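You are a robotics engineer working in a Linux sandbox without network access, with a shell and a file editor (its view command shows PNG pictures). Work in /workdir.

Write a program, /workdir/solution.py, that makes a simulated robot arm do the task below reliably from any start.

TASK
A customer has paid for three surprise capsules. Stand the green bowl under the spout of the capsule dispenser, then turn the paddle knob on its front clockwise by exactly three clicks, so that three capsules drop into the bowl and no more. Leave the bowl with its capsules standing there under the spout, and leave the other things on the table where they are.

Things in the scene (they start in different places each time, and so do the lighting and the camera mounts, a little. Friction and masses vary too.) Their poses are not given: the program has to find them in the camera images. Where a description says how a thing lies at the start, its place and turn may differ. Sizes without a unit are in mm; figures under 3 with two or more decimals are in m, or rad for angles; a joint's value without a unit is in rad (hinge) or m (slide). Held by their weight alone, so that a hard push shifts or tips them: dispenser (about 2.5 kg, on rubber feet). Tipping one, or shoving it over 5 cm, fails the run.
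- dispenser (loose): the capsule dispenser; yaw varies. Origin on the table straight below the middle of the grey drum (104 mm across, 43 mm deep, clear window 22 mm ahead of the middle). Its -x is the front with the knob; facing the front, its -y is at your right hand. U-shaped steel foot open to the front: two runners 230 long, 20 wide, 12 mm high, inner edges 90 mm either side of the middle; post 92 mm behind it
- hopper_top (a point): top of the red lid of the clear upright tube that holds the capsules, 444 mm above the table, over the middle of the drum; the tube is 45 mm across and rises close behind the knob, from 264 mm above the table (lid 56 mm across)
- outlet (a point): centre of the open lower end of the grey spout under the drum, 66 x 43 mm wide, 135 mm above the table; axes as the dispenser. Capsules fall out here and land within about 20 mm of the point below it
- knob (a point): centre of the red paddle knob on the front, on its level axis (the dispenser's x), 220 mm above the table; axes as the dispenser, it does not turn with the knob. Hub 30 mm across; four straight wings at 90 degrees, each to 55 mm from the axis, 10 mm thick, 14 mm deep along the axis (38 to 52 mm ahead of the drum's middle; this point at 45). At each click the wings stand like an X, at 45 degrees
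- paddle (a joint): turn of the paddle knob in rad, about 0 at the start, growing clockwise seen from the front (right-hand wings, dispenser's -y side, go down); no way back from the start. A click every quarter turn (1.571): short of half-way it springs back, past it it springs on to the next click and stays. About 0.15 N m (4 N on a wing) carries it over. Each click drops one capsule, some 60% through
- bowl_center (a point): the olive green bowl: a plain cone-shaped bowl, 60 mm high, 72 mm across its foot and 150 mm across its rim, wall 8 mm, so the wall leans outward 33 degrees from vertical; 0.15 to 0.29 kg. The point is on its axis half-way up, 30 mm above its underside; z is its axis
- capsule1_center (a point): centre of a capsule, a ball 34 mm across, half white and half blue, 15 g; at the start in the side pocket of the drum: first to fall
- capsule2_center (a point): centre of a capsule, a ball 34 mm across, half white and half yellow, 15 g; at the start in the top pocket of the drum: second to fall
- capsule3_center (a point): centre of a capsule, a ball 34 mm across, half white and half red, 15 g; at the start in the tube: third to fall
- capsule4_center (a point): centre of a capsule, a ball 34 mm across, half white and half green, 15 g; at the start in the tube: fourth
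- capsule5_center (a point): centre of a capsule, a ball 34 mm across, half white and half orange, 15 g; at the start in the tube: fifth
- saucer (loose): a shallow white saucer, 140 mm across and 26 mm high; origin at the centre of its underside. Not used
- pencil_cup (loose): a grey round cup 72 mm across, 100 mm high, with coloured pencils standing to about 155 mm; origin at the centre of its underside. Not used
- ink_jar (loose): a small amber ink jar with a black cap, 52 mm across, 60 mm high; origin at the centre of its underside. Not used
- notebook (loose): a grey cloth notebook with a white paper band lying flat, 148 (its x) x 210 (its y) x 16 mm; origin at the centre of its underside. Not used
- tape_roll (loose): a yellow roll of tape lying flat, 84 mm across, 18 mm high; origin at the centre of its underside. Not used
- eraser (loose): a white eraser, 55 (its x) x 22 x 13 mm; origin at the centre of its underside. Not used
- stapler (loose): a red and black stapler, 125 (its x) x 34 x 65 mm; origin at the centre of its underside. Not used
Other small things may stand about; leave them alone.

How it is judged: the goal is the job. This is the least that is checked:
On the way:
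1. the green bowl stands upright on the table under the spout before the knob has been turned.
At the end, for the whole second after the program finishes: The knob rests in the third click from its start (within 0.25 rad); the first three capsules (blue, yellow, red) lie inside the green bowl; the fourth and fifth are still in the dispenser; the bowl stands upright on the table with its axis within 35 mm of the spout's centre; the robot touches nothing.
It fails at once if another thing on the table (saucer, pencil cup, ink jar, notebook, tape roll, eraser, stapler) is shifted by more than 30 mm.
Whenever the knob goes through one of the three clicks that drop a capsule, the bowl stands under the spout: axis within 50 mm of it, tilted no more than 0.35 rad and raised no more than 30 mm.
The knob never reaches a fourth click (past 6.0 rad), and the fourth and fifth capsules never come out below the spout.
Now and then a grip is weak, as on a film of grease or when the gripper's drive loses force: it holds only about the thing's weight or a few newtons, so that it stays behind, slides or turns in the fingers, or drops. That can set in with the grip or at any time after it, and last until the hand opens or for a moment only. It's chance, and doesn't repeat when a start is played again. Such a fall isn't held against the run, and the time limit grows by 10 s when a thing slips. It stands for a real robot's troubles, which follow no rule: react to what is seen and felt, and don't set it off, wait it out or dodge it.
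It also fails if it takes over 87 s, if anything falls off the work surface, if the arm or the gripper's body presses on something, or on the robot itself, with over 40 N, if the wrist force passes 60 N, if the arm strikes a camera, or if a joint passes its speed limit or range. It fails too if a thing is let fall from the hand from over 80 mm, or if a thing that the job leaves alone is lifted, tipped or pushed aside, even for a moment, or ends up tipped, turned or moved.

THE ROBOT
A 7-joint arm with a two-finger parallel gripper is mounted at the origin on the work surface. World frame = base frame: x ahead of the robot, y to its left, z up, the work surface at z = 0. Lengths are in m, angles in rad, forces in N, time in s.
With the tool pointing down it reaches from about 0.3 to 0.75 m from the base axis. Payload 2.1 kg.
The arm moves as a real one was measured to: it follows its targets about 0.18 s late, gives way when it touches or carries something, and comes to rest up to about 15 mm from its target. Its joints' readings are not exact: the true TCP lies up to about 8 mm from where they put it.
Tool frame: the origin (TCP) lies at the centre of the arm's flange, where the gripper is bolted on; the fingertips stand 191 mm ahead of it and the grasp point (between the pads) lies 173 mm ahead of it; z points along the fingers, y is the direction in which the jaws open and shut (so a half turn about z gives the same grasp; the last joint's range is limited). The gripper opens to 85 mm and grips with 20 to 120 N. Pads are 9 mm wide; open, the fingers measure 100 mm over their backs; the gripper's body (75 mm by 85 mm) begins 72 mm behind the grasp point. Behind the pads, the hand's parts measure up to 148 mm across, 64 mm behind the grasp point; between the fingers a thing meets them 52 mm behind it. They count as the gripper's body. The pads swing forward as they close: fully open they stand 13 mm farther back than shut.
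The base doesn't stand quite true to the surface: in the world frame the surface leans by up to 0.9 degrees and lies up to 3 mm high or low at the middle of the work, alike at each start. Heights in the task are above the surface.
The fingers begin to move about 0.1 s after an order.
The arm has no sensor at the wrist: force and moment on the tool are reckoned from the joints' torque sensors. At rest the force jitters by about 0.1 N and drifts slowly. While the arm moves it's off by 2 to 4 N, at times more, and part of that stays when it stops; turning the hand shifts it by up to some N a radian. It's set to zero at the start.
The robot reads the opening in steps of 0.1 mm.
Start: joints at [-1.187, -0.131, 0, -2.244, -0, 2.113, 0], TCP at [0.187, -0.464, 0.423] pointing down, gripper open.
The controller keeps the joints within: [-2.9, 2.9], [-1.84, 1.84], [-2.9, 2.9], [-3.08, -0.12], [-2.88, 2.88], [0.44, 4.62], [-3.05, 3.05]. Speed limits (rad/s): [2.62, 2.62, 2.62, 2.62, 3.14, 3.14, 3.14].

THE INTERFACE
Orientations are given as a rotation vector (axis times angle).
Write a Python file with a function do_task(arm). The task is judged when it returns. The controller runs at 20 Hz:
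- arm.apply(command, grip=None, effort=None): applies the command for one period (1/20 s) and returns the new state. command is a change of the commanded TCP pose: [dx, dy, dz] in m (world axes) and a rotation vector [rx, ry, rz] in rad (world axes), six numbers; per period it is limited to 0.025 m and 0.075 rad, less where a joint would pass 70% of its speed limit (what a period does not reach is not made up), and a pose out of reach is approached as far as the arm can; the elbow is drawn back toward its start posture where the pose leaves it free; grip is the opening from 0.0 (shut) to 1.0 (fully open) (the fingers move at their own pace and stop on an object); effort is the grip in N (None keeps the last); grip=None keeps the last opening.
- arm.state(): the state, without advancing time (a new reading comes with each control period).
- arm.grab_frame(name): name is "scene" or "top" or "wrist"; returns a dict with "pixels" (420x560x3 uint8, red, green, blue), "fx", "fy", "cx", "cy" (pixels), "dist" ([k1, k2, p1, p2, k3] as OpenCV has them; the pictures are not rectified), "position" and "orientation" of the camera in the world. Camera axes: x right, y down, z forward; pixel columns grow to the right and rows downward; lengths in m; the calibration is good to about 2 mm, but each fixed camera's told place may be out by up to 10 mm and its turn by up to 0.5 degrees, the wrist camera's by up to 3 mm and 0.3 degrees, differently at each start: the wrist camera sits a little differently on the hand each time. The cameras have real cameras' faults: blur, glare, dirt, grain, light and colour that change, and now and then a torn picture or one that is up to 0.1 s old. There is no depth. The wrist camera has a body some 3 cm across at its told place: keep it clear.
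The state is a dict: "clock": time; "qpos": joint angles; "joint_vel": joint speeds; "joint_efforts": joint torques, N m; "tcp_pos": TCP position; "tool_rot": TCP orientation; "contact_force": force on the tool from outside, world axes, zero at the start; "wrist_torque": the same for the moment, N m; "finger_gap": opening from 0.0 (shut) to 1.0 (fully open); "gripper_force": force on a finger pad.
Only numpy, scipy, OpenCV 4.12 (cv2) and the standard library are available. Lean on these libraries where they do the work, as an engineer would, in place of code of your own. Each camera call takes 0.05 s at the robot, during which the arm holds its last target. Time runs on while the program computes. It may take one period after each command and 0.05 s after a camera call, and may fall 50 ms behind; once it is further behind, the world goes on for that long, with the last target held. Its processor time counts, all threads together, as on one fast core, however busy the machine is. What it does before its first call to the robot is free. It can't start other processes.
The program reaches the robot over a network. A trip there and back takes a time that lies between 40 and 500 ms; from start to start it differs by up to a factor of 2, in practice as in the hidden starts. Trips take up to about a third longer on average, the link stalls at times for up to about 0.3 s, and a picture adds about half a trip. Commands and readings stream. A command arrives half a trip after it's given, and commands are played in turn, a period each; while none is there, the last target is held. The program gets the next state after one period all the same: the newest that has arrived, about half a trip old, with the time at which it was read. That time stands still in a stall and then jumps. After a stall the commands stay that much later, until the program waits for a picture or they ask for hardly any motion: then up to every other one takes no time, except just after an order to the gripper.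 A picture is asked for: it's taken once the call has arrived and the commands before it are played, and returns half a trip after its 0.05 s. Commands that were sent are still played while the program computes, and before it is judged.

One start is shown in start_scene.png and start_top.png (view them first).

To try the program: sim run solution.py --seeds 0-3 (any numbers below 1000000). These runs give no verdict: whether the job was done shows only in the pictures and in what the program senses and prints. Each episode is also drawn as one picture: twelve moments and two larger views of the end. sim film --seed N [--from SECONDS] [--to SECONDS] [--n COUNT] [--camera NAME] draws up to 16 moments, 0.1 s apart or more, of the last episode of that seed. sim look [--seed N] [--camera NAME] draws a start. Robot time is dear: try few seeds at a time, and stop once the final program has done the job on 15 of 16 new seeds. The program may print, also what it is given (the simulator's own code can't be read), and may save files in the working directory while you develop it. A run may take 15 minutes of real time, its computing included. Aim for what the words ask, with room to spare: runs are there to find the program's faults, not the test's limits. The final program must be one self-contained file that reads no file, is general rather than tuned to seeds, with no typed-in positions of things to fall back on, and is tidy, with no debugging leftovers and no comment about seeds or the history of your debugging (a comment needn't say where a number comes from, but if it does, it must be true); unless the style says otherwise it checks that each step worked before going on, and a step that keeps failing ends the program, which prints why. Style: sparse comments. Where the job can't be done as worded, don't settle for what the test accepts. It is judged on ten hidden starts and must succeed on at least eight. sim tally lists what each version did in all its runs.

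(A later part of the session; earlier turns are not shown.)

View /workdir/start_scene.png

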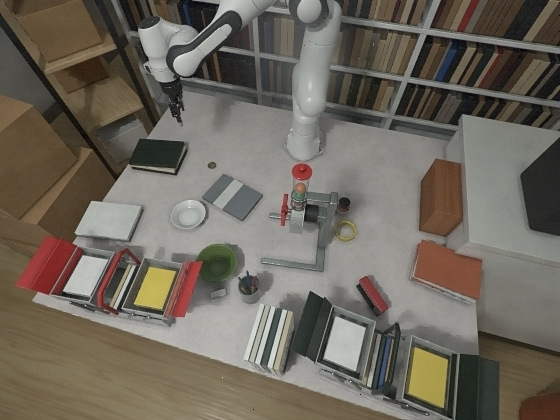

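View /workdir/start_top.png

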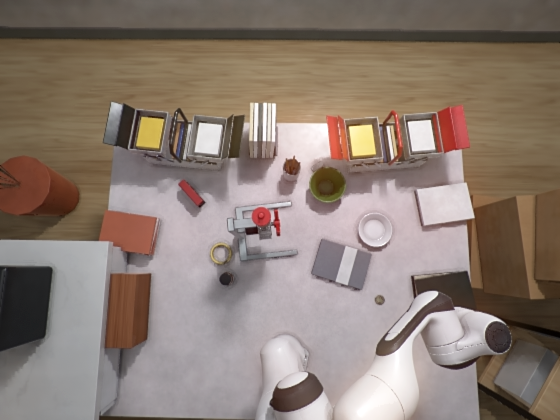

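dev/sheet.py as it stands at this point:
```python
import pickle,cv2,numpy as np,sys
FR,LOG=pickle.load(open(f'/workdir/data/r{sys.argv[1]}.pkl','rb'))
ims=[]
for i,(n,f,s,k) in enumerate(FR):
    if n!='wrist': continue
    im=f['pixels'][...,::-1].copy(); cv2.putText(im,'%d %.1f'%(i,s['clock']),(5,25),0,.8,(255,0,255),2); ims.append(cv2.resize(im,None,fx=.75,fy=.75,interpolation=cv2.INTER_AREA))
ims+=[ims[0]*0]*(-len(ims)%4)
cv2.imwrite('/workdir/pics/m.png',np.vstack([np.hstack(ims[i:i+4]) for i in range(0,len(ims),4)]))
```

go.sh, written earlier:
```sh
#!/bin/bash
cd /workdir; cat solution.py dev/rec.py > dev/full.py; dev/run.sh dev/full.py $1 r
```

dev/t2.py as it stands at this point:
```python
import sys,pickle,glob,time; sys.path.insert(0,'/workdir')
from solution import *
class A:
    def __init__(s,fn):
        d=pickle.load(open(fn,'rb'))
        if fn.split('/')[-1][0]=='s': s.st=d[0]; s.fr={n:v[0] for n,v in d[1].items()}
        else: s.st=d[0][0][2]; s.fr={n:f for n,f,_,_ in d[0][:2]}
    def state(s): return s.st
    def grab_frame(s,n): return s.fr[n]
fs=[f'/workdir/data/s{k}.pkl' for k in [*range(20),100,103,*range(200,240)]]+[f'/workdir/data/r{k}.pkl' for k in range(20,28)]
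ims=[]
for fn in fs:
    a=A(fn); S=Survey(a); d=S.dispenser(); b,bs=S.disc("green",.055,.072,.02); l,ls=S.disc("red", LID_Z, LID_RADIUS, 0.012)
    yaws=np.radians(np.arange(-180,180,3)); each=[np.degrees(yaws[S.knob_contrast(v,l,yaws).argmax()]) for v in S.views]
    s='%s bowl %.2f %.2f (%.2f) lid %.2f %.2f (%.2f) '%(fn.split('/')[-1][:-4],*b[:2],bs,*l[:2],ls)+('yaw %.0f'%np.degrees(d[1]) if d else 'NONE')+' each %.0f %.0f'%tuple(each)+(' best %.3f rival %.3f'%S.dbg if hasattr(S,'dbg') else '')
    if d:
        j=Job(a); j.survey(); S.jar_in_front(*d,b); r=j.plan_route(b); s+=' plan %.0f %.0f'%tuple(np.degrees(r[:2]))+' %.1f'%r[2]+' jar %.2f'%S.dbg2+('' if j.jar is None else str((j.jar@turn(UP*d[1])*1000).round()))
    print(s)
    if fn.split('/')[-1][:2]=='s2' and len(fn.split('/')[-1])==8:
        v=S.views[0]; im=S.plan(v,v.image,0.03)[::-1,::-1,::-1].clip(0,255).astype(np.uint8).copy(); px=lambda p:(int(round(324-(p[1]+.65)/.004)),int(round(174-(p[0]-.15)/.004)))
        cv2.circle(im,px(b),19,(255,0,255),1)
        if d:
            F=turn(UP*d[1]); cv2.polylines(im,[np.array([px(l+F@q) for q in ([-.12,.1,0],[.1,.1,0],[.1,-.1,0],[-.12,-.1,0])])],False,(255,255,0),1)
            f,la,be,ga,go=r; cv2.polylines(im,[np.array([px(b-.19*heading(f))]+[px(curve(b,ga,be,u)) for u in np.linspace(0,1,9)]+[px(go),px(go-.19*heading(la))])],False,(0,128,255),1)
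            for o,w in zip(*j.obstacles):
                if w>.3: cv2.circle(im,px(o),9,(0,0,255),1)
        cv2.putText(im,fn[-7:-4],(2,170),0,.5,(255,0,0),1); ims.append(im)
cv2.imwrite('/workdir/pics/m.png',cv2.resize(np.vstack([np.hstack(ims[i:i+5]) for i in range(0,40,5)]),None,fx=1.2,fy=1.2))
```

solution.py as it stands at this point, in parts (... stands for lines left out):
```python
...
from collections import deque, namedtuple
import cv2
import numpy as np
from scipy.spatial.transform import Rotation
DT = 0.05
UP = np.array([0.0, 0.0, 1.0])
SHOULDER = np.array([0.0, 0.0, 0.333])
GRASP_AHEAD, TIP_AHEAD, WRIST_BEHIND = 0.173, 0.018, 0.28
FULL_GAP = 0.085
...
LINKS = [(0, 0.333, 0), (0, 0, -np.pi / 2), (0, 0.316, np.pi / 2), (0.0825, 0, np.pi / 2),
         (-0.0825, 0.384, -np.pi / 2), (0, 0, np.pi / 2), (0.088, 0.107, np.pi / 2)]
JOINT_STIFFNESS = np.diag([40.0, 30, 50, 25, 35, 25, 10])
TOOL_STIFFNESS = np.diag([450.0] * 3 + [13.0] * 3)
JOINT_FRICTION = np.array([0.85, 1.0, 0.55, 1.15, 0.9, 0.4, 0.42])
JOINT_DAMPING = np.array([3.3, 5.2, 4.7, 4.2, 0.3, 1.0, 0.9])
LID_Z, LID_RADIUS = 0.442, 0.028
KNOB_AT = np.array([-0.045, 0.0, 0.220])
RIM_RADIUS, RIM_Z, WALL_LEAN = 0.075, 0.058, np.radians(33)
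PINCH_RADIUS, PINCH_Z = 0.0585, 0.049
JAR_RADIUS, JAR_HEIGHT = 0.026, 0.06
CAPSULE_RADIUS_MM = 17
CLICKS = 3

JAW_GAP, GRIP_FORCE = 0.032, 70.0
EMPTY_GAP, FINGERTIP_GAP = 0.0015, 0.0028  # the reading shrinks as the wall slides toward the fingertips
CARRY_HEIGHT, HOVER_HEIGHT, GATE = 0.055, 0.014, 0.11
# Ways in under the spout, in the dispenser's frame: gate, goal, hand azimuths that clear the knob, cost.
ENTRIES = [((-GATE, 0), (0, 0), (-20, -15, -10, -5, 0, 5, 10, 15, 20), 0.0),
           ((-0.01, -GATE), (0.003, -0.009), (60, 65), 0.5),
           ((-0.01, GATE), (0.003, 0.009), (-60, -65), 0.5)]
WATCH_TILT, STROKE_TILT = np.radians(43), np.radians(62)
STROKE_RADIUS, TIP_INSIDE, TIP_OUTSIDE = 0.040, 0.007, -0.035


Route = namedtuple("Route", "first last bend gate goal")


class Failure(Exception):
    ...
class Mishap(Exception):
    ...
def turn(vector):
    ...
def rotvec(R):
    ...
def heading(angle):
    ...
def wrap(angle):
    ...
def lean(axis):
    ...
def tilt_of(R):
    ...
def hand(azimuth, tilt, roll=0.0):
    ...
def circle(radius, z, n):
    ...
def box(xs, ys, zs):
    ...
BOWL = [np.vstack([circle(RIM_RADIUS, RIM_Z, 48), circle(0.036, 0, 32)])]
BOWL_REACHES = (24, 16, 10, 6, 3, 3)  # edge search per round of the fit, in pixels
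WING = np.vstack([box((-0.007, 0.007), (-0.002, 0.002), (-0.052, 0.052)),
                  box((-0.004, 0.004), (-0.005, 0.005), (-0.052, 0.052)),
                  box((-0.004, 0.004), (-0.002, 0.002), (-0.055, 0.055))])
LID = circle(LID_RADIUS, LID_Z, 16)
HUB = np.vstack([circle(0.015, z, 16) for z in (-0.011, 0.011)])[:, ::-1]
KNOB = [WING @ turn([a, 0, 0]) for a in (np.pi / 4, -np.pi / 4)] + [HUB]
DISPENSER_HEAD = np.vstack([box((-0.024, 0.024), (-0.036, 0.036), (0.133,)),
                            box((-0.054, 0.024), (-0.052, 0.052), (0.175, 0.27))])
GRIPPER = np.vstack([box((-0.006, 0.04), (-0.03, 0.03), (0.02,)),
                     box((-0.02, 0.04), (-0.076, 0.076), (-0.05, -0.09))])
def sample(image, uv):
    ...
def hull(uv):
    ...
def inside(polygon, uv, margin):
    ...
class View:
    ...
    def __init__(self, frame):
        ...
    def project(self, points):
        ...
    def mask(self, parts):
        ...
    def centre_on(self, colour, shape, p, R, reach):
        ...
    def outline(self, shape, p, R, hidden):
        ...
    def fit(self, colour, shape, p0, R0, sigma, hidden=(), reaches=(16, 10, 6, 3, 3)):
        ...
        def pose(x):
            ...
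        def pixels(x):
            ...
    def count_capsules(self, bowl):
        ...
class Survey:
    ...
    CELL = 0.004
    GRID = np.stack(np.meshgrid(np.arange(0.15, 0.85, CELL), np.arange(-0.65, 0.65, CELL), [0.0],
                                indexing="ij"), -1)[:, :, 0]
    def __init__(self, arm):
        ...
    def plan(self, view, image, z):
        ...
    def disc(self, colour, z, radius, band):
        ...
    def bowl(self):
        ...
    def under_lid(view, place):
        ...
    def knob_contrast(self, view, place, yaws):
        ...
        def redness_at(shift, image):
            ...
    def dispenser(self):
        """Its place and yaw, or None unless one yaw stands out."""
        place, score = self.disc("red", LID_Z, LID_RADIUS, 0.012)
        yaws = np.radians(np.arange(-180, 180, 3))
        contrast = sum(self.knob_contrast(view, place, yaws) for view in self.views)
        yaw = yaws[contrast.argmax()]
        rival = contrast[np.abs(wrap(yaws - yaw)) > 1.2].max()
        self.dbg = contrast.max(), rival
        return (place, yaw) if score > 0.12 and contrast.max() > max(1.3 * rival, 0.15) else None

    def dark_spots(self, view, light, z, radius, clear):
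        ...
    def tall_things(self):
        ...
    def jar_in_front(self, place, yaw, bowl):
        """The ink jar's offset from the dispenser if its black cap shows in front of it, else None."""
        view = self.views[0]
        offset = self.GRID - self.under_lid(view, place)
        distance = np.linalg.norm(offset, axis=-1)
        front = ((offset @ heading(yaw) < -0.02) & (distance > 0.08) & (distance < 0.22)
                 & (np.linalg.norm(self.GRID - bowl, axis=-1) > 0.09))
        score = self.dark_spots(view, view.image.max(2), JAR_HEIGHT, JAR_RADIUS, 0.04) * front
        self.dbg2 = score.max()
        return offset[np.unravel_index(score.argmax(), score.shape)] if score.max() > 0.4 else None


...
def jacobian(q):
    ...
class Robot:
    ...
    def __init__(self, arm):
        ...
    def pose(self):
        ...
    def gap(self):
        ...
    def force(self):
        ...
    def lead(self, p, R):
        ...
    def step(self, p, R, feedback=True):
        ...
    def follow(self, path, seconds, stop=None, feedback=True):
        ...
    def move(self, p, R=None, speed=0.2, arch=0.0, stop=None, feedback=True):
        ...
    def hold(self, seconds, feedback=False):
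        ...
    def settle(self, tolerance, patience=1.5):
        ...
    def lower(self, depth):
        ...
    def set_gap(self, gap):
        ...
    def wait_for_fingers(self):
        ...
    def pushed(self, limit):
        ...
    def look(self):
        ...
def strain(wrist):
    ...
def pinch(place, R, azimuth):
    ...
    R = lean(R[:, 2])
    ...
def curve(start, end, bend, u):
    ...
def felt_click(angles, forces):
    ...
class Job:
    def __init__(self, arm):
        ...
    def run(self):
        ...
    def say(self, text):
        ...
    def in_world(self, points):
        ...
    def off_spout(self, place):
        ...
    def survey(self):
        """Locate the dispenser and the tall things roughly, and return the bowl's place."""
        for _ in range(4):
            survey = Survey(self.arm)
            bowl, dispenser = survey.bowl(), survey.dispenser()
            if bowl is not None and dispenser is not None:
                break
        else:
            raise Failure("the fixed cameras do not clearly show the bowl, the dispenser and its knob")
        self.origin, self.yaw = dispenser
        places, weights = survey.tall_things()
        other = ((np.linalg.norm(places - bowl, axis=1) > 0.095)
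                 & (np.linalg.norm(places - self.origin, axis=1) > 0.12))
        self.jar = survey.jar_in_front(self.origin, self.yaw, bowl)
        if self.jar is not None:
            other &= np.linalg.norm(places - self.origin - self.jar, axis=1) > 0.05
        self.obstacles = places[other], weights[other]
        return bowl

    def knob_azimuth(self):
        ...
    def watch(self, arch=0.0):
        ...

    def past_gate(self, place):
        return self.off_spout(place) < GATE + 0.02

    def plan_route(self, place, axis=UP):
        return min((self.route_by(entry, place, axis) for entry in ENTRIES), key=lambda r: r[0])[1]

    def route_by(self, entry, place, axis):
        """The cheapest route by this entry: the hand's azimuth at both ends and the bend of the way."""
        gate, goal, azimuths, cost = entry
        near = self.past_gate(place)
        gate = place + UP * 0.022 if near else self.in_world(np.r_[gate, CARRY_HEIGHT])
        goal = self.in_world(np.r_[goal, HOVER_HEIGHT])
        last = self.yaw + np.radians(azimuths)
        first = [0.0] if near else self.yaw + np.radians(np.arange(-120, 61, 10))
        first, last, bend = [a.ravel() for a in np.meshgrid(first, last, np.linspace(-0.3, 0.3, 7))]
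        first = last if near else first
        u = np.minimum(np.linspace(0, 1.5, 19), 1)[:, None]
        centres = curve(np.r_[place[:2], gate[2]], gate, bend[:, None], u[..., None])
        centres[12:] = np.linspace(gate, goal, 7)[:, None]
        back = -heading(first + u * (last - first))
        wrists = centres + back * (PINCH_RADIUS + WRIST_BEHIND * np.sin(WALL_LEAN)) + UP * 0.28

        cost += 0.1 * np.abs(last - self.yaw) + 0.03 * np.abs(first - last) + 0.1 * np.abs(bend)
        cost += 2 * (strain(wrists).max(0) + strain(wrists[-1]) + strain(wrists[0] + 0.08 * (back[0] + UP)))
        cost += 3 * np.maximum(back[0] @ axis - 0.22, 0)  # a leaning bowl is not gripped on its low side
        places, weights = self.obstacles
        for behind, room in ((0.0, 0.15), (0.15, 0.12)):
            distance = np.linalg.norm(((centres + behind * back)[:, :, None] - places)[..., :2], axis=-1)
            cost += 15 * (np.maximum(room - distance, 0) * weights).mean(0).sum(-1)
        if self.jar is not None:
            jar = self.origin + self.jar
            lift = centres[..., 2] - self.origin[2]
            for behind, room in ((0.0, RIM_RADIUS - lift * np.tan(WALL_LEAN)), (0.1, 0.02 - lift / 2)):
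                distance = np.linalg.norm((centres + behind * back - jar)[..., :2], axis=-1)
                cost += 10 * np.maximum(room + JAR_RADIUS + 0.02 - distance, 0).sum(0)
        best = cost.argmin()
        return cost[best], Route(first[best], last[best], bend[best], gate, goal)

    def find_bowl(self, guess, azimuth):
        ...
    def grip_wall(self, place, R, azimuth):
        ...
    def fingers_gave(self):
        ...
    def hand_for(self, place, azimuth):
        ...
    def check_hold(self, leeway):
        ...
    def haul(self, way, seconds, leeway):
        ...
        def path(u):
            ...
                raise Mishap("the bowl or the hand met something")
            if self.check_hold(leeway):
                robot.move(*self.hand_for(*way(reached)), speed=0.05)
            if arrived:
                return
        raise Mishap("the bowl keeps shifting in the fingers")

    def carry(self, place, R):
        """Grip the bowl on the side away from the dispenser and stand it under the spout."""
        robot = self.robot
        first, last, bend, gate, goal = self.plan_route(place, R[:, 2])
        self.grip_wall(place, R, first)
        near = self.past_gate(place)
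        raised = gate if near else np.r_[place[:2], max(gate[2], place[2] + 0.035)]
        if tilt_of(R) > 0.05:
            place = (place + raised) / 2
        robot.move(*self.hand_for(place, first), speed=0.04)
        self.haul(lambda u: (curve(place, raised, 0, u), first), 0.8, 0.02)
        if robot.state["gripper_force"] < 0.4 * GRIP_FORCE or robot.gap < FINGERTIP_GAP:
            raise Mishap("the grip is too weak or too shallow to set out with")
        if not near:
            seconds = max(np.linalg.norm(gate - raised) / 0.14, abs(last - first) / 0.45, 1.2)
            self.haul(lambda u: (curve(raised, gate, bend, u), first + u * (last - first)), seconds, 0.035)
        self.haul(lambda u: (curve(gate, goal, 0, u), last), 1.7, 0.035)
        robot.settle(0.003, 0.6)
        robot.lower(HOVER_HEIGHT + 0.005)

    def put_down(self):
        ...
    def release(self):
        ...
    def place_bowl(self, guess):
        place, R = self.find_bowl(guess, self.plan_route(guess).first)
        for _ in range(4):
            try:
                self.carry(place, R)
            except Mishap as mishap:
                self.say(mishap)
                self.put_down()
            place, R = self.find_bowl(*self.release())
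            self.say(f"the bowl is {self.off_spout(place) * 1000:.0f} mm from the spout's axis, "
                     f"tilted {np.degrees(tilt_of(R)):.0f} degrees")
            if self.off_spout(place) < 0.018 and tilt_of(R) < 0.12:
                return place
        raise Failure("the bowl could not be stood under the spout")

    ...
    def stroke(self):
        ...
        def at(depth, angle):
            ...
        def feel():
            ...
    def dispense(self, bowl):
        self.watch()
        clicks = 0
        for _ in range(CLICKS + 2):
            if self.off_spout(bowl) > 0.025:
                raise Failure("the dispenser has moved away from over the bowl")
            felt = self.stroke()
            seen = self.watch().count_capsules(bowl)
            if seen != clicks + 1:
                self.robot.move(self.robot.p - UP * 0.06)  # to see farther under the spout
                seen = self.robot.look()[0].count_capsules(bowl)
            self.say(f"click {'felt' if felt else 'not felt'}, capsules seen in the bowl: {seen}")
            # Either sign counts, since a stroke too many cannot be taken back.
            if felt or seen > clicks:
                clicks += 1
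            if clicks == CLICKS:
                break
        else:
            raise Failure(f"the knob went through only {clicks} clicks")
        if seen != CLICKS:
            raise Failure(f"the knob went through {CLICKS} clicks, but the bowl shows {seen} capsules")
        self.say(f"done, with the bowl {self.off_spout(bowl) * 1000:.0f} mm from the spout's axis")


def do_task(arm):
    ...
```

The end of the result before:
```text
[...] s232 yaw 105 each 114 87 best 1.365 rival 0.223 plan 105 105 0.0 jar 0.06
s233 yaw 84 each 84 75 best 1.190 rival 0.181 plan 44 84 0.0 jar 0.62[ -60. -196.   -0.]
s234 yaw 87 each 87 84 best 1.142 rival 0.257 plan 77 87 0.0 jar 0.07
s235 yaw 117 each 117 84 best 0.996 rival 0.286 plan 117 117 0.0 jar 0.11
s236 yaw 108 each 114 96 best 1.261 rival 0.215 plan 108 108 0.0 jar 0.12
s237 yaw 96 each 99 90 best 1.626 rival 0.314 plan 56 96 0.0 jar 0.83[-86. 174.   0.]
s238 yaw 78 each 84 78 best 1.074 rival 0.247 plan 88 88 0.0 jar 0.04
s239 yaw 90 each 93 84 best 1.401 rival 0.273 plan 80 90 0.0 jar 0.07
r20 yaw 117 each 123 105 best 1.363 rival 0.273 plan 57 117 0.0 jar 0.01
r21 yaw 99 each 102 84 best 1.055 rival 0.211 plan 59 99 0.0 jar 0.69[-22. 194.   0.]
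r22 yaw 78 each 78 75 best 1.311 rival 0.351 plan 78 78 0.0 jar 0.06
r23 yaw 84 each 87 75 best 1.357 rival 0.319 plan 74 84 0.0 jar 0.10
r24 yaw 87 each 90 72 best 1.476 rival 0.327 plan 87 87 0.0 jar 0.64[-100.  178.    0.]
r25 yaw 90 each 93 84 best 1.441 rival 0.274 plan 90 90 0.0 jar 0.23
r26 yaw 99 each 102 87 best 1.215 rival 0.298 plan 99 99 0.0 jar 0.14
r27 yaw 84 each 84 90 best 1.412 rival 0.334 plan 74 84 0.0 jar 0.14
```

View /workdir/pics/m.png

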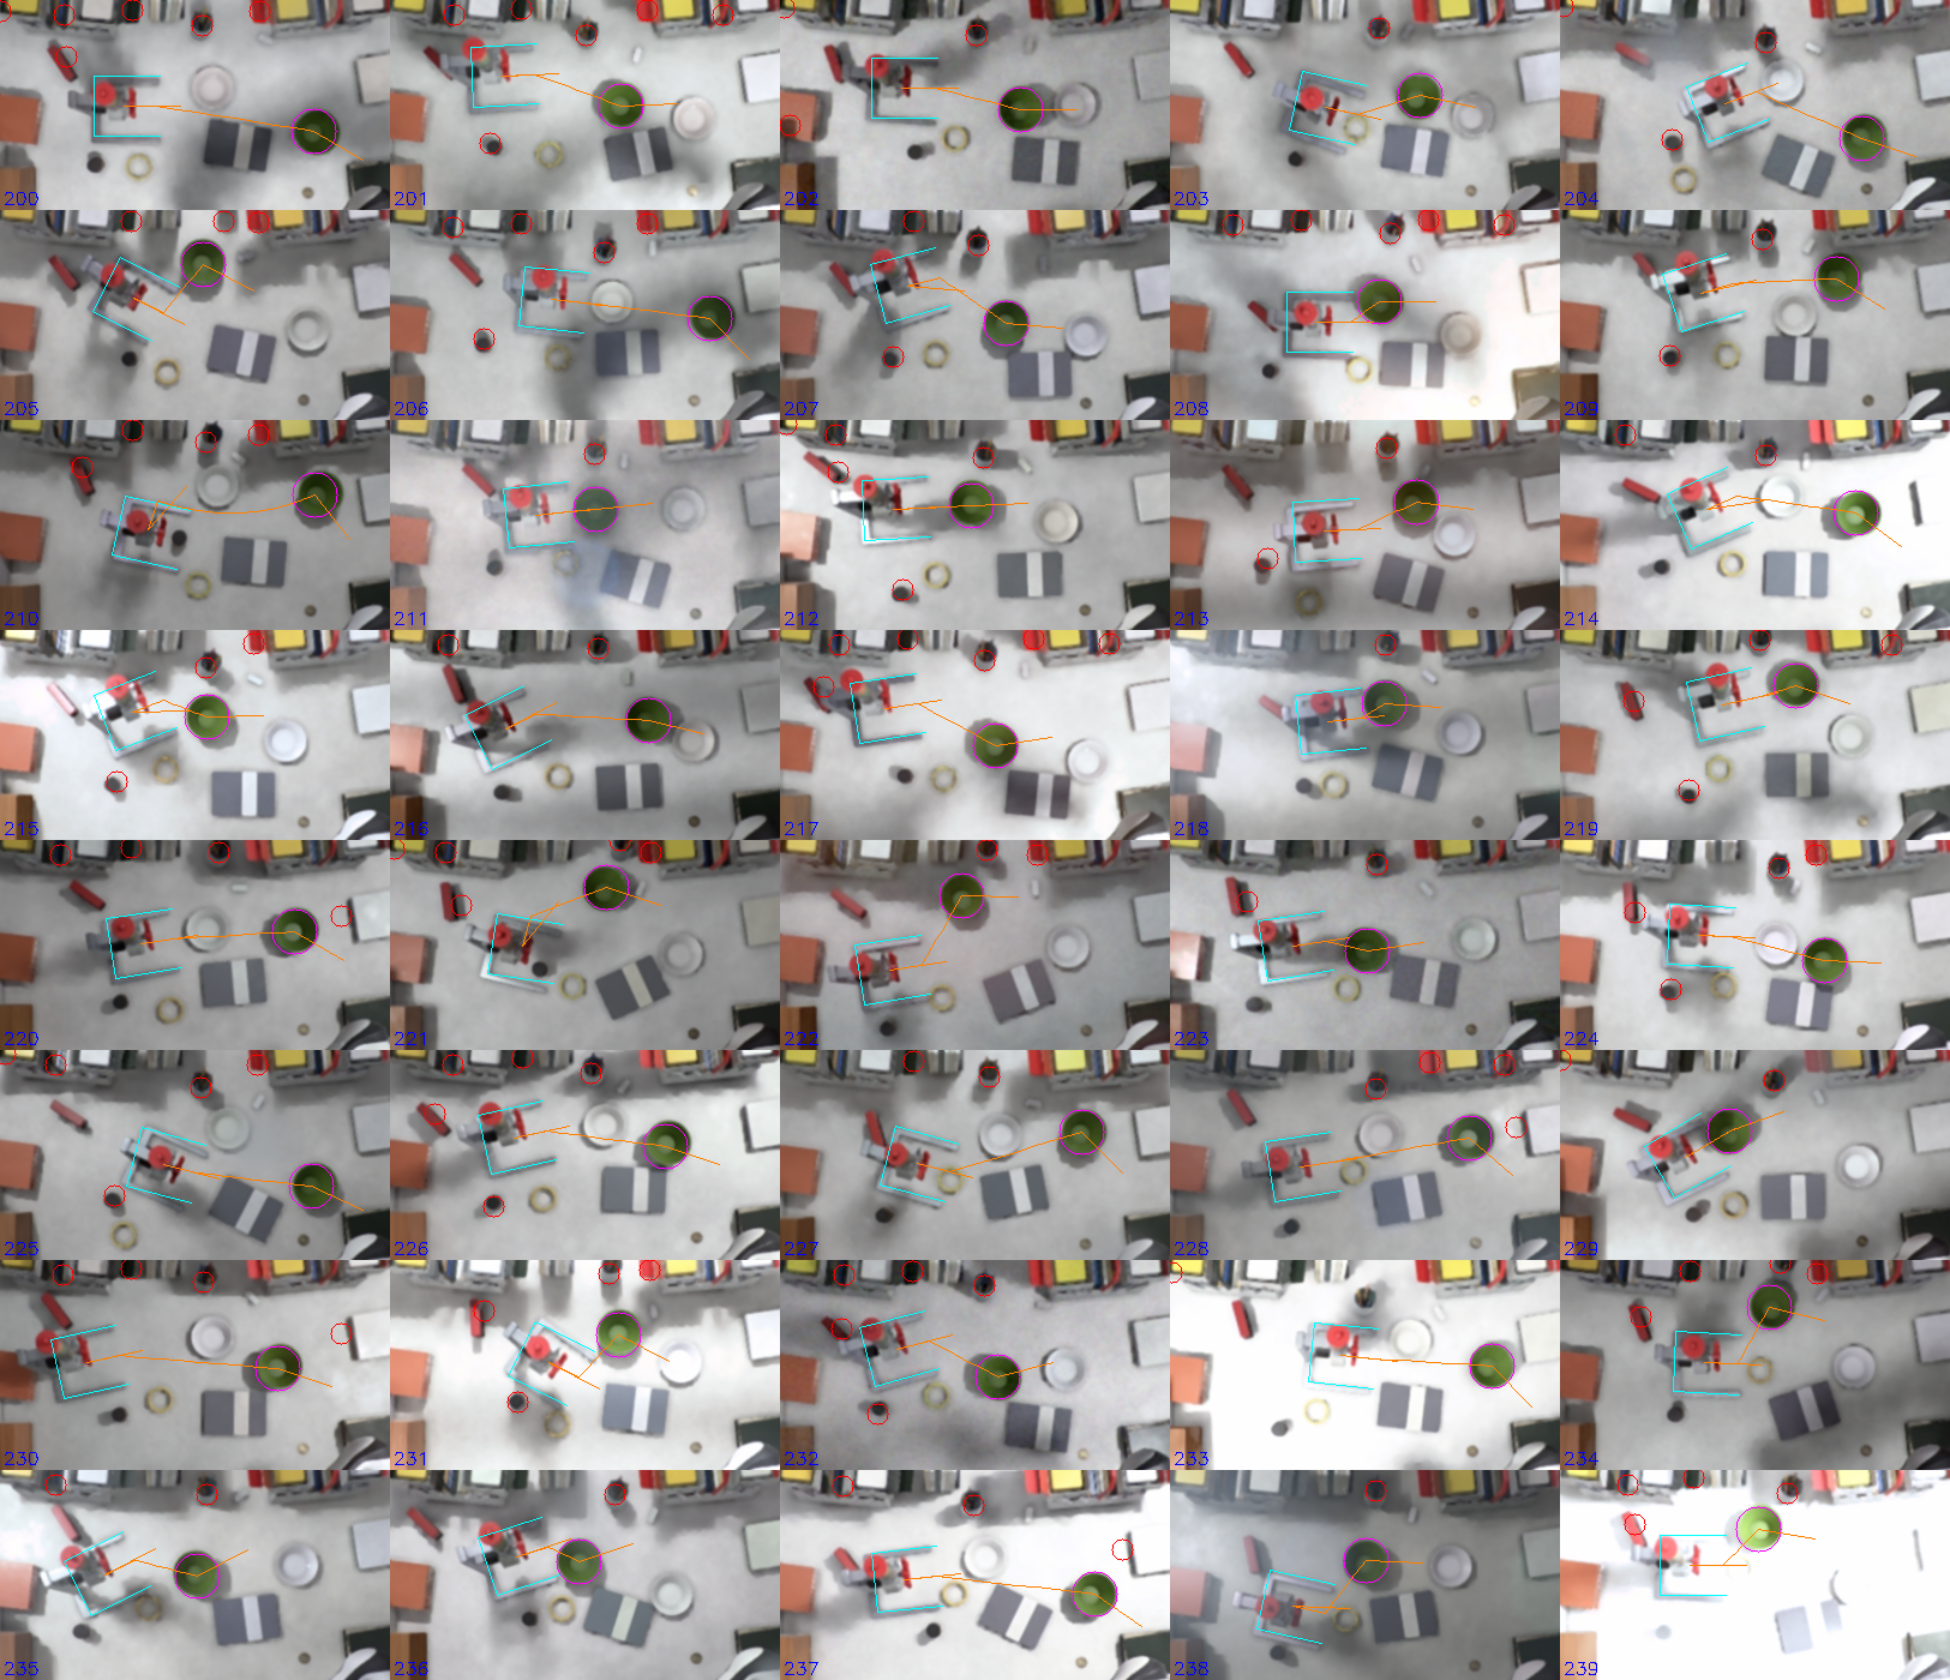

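```bash
cd /workdir; python3 - <<'E'
s=open('solution.py').read()
def rep(a,b):
    global s
    assert s.count(a)==1,a
    s=s.replace(a,b)
rep("        self.dbg = contrast.max(), rival\n","")
rep("        self.dbg2 = score.max()\n","")
rep("""        if self.jar is not None:
            other &= np.linalg.norm(places - self.origin - self.jar, axis=1) > 0.05
""","")
rep("""        distance = np.linalg.norm(offset, axis=-1)
        front = ((offset @ heading(yaw) < -0.02) & (distance > 0.08) & (distance < 0.22)
                 & (np.linalg.norm(self.GRID - bowl, axis=-1) > 0.09))
""","""        x, y, _ = np.moveaxis(offset @ turn(UP * yaw), -1, 0)
        front = ((x < -0.02) & (x > -0.22) & (np.abs(y) < 0.15) & (np.hypot(x, y) > 0.075)
                 & (np.linalg.norm(self.GRID - bowl, axis=-1) > 0.09))
""")
rep("max(1.3 * rival, 0.15)","max(1.3 * rival, 0.4)")
rep("""# Ways in under the spout, in the dispenser's frame: gate, goal, hand azimuths that clear the knob, cost.
ENTRIES = [((-GATE, 0), (0, 0), (-20, -15, -10, -5, 0, 5, 10, 15, 20), 0.0),
           ((-0.01, -GATE), (0.003, -0.009), (60, 65), 0.5),
           ((-0.01, GATE), (0.003, 0.009), (-60, -65), 0.5)]
""","""# Ways in under the spout, in the dispenser's frame: gate, goal, hand azimuths that clear the knob, cost.
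ENTRIES = [((-GATE, 0), (0, 0), (-20, -15, -10, -5, 0, 5, 10, 15, 20), 0.0),
           ((0, -GATE), (0, -0.009), (60, 65), 0.5),
           ((0, GATE), (0, 0.009), (-60, -65), 0.5)]
MAX_OFF_SPOUT = 0.032
""")
rep("""    def route_by(self, entry, place, axis):
""","""    def clear_of_jar(self, goal):
        \"\"\"The goal in the world, moved as far as need be from the jar, but not against the post.\"\"\"
        goal = self.in_world(np.r_[goal, 0])
        if self.jar is None:
            return goal
        options = box(np.arange(-0.026, 0.011, 0.002), np.arange(-0.026, 0.027, 0.002), (0,))
        options = self.in_world(options[np.linalg.norm(options, axis=1) < MAX_OFF_SPOUT - 0.006])
        room = np.linalg.norm(options - self.origin - self.jar, axis=1) - RIM_RADIUS - JAR_RADIUS
        return options[np.argmin(np.linalg.norm(options - goal, axis=1) + 6 * np.maximum(0.006 - room, 0))]

    def route_by(self, entry, place, axis):
""")
rep("goal = self.in_world(np.r_[goal, HOVER_HEIGHT])","goal = self.clear_of_jar(goal) + UP * HOVER_HEIGHT")
rep("""    def carry(self, place, R):""","""    def carry(self, place, R, route):""")
rep("first, last, bend, gate, goal = self.plan_route(place, R[:, 2])","first, last, bend, gate, goal = route")
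rep("""            try:
                self.carry(place, R)
""","""            route = self.plan_route(place, R[:, 2])
            try:
                self.carry(place, R, route)
""")
rep("""            if self.off_spout(place) < 0.018 and tilt_of(R) < 0.12:
""","""            miss = np.linalg.norm((place - route.goal)[:2])
            if miss < 0.018 and self.off_spout(place) < MAX_OFF_SPOUT - 0.002 and tilt_of(R) < 0.12:
""")
rep("self.off_spout(bowl) > 0.025","self.off_spout(bowl) > MAX_OFF_SPOUT")
open('solution.py','w').write(s)
t=open('dev/t2.py').read().replace("+' jar %.2f'%S.dbg2","+' goal '+str(((r.goal-j.origin)@turn(UP*d[1])*1000).round())")
open('dev/t2.py','w').write(t)
t=open('dev/rec.py').read().replace("    finally:\n","    finally:\n        _Rec(arm).grab_frame('top')\n")
open('dev/rec.py','w').write(t)
E
python3 dev/t2.py | cut -d' ' -f1,10- | grep -c yaw; python3 dev/t2.py | cut -d' ' -f1,10- | grep "\]\["; dev/go.sh 210,221,100,103 | grep -v "fit knob\|printed"; python3 dev/sheet.py 210; cp pics/m.png pics/m0.png; python3 dev/sheet.py 221; python3 dev/clear.py 210 221
```

View /workdir/pics/m0.png

View /workdir/pics/m.png

```text
70
s12 yaw 96 each 96 90 plan 76 96 0.0 goal [-0.  0. 14.][-50. 133.   0.]
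s204 yaw 111 each 114 102 plan 71 111 0.0 goal [-0.  0. 14.][-203. -149.    0.]
s210 yaw 78 each 81 72 plan 38 138 0.1 goal [ 10. -24.  14.][-94.   0.   0.]
s221 yaw 81 each 81 72 plan 71 141 0.0 goal [ 10. -24.  14.][-77.  31.  -0.]
seed 210: ran (52.62 s, 0.1 s of it while the program computed)
  peaks (forces smoothed over 0.04 s; joint_speed as a share of its limit): {'wrist_N': 6.01, 'joint_speed': 0.27}
          fit bowl [ 598.1 -399.9   -5.1] d 3.0 tilt 1.4 m 1.00
          fit bowl [ 597.8 -388.1   48.3] d 11.8 tilt 6.2 m 0.87
          fit bowl [566.8 130.4  40.9] d 12.8 tilt 7.0 m 0.90
          fit bowl [484.5 166.8   9.9] d 12.2 tilt 5.2 m 0.85
          fit bowl [488.6 154.8  -5.4] d 1.9 tilt 1.5 m 1.00
     26.5 s  the bowl is 20 mm from the spout's axis, tilted 2 degrees
     37.3 s  click felt, capsules seen in the bowl: 1
     44.1 s  click felt, capsules seen in the bowl: 2
     51.0 s  click felt, capsules seen in the bowl: 3
     51.0 s  done, with the bowl 21 mm from the spout's axis
seed 221: ran (53.83 s, 0.1 s of it while the program computed)
  peaks (forces smoothed over 0.04 s; joint_speed as a share of its limit): {'wrist_N': 4.85, 'joint_speed': 0.34}
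          fit bowl [687.4 -73.1  -8.8] d 4.6 tilt 1.0 m 1.00
          fit bowl [684.2 -72.   55.1] d 4.2 tilt 2.3 m 1.00
          fit bowl [573.4 186.4  42.1] d 13.2 tilt 1.5 m 0.68
          fit bowl [498.1 210.6  13.6] d 4.1 tilt 2.4 m 0.99
          fit bowl [495.8 208.8  -7.4] d 4.3 tilt 0.5 m 0.99
     25.8 s  the bowl is 20 mm from the spout's axis, tilted 1 degrees
     37.9 s  click felt, capsules seen in the bowl: 1
     44.9 s  click felt, capsules seen in the bowl: 2
     52.1 s  click felt, capsules seen in the bowl: 3
     52.1 s  done, with the bowl 20 mm from the spout's axis
seed 100: ran (51.19 s, 0.12 s of it while the program computed)
  peaks (forces smoothed over 0.04 s; joint_speed as a share of its limit): {'wrist_N': 5.23, 'joint_speed': 0.34}
          fit bowl [ 463.2 -332.2   -6. ] d 4.1 tilt 1.0 m 1.00
          fit bowl [ 464.  -330.6   53.1] d 5.4 tilt 2.2 m 1.00
          fit bowl [526.8  72.5  51.7] d 5.3 tilt 1.7 m 0.92
          fit bowl [553.5 179.9  15.9] d 6.3 tilt 2.0 m 1.00
          fit bowl [552.  180.2  -5.8] d 1.6 tilt 0.9 m 1.00
     25.0 s  the bowl is 1 mm from the spout's axis, tilted 1 degrees
     35.1 s  click felt, capsules seen in the bowl: 1
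     42.3 s  click felt, capsules seen in the bowl: 2
     49.5 s  click felt, capsules seen in the bowl: 3
     49.5 s  done, with the bowl 1 mm from the spout's axis
seed 103: ran (48.1 s, 0.11 s of it while the program computed)
  peaks (forces smoothed over 0.04 s; joint_speed as a share of its limit): {'wrist_N': 4.55, 'joint_speed': 0.38}
          fit bowl [596.3 -85.   -7.4] d 4.0 tilt 1.0 m 1.00
          fit bowl [595.5 -82.4  54.6] d 6.5 tilt 1.4 m 1.00
          fit bowl [568.1  30.8  53.3] d 7.1 tilt 1.6 m 1.00
          fit bowl [529.5 131.8  15.4] d 6.8 tilt 1.8 m 1.00
          fit bowl [526.7 129.8  -6.2] d 1.5 tilt 1.1 m 1.00
     21.0 s  the bowl is 4 mm from the spout's axis, tilted 1 degrees
     32.0 s  click felt, capsules seen in the bowl: 1
     39.1 s  click felt, capsules seen in the bowl: 2
     46.3 s  click felt, capsules seen in the bowl: 3
     46.3 s  done, with the bowl 3 mm from the spout's axis
seed 100 drawn, picture: /workdir/pics/film_108_100.png
seed 103 drawn, picture: /workdir/pics/film_108_103.png
seed 210 drawn, picture: /workdir/pics/film_108_210.png
seed 221 drawn, picture: /workdir/pics/film_108_221.png
4 run
210 [ 0.77 -0.04] hand 0.052 @18.1 bowl 0.125 @17.4 close shift [ 0.4 -3.2 -0.4] Fmax 11.2 @12.6 qmargin 0.57
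221 [ 0.69 -0.03] hand 0.000 @15.0 bowl -0.097 @15.1 close shift [ 2.  -2.3 -1. ] Fmax 6.3 @22.4 qmargin 0.52
```

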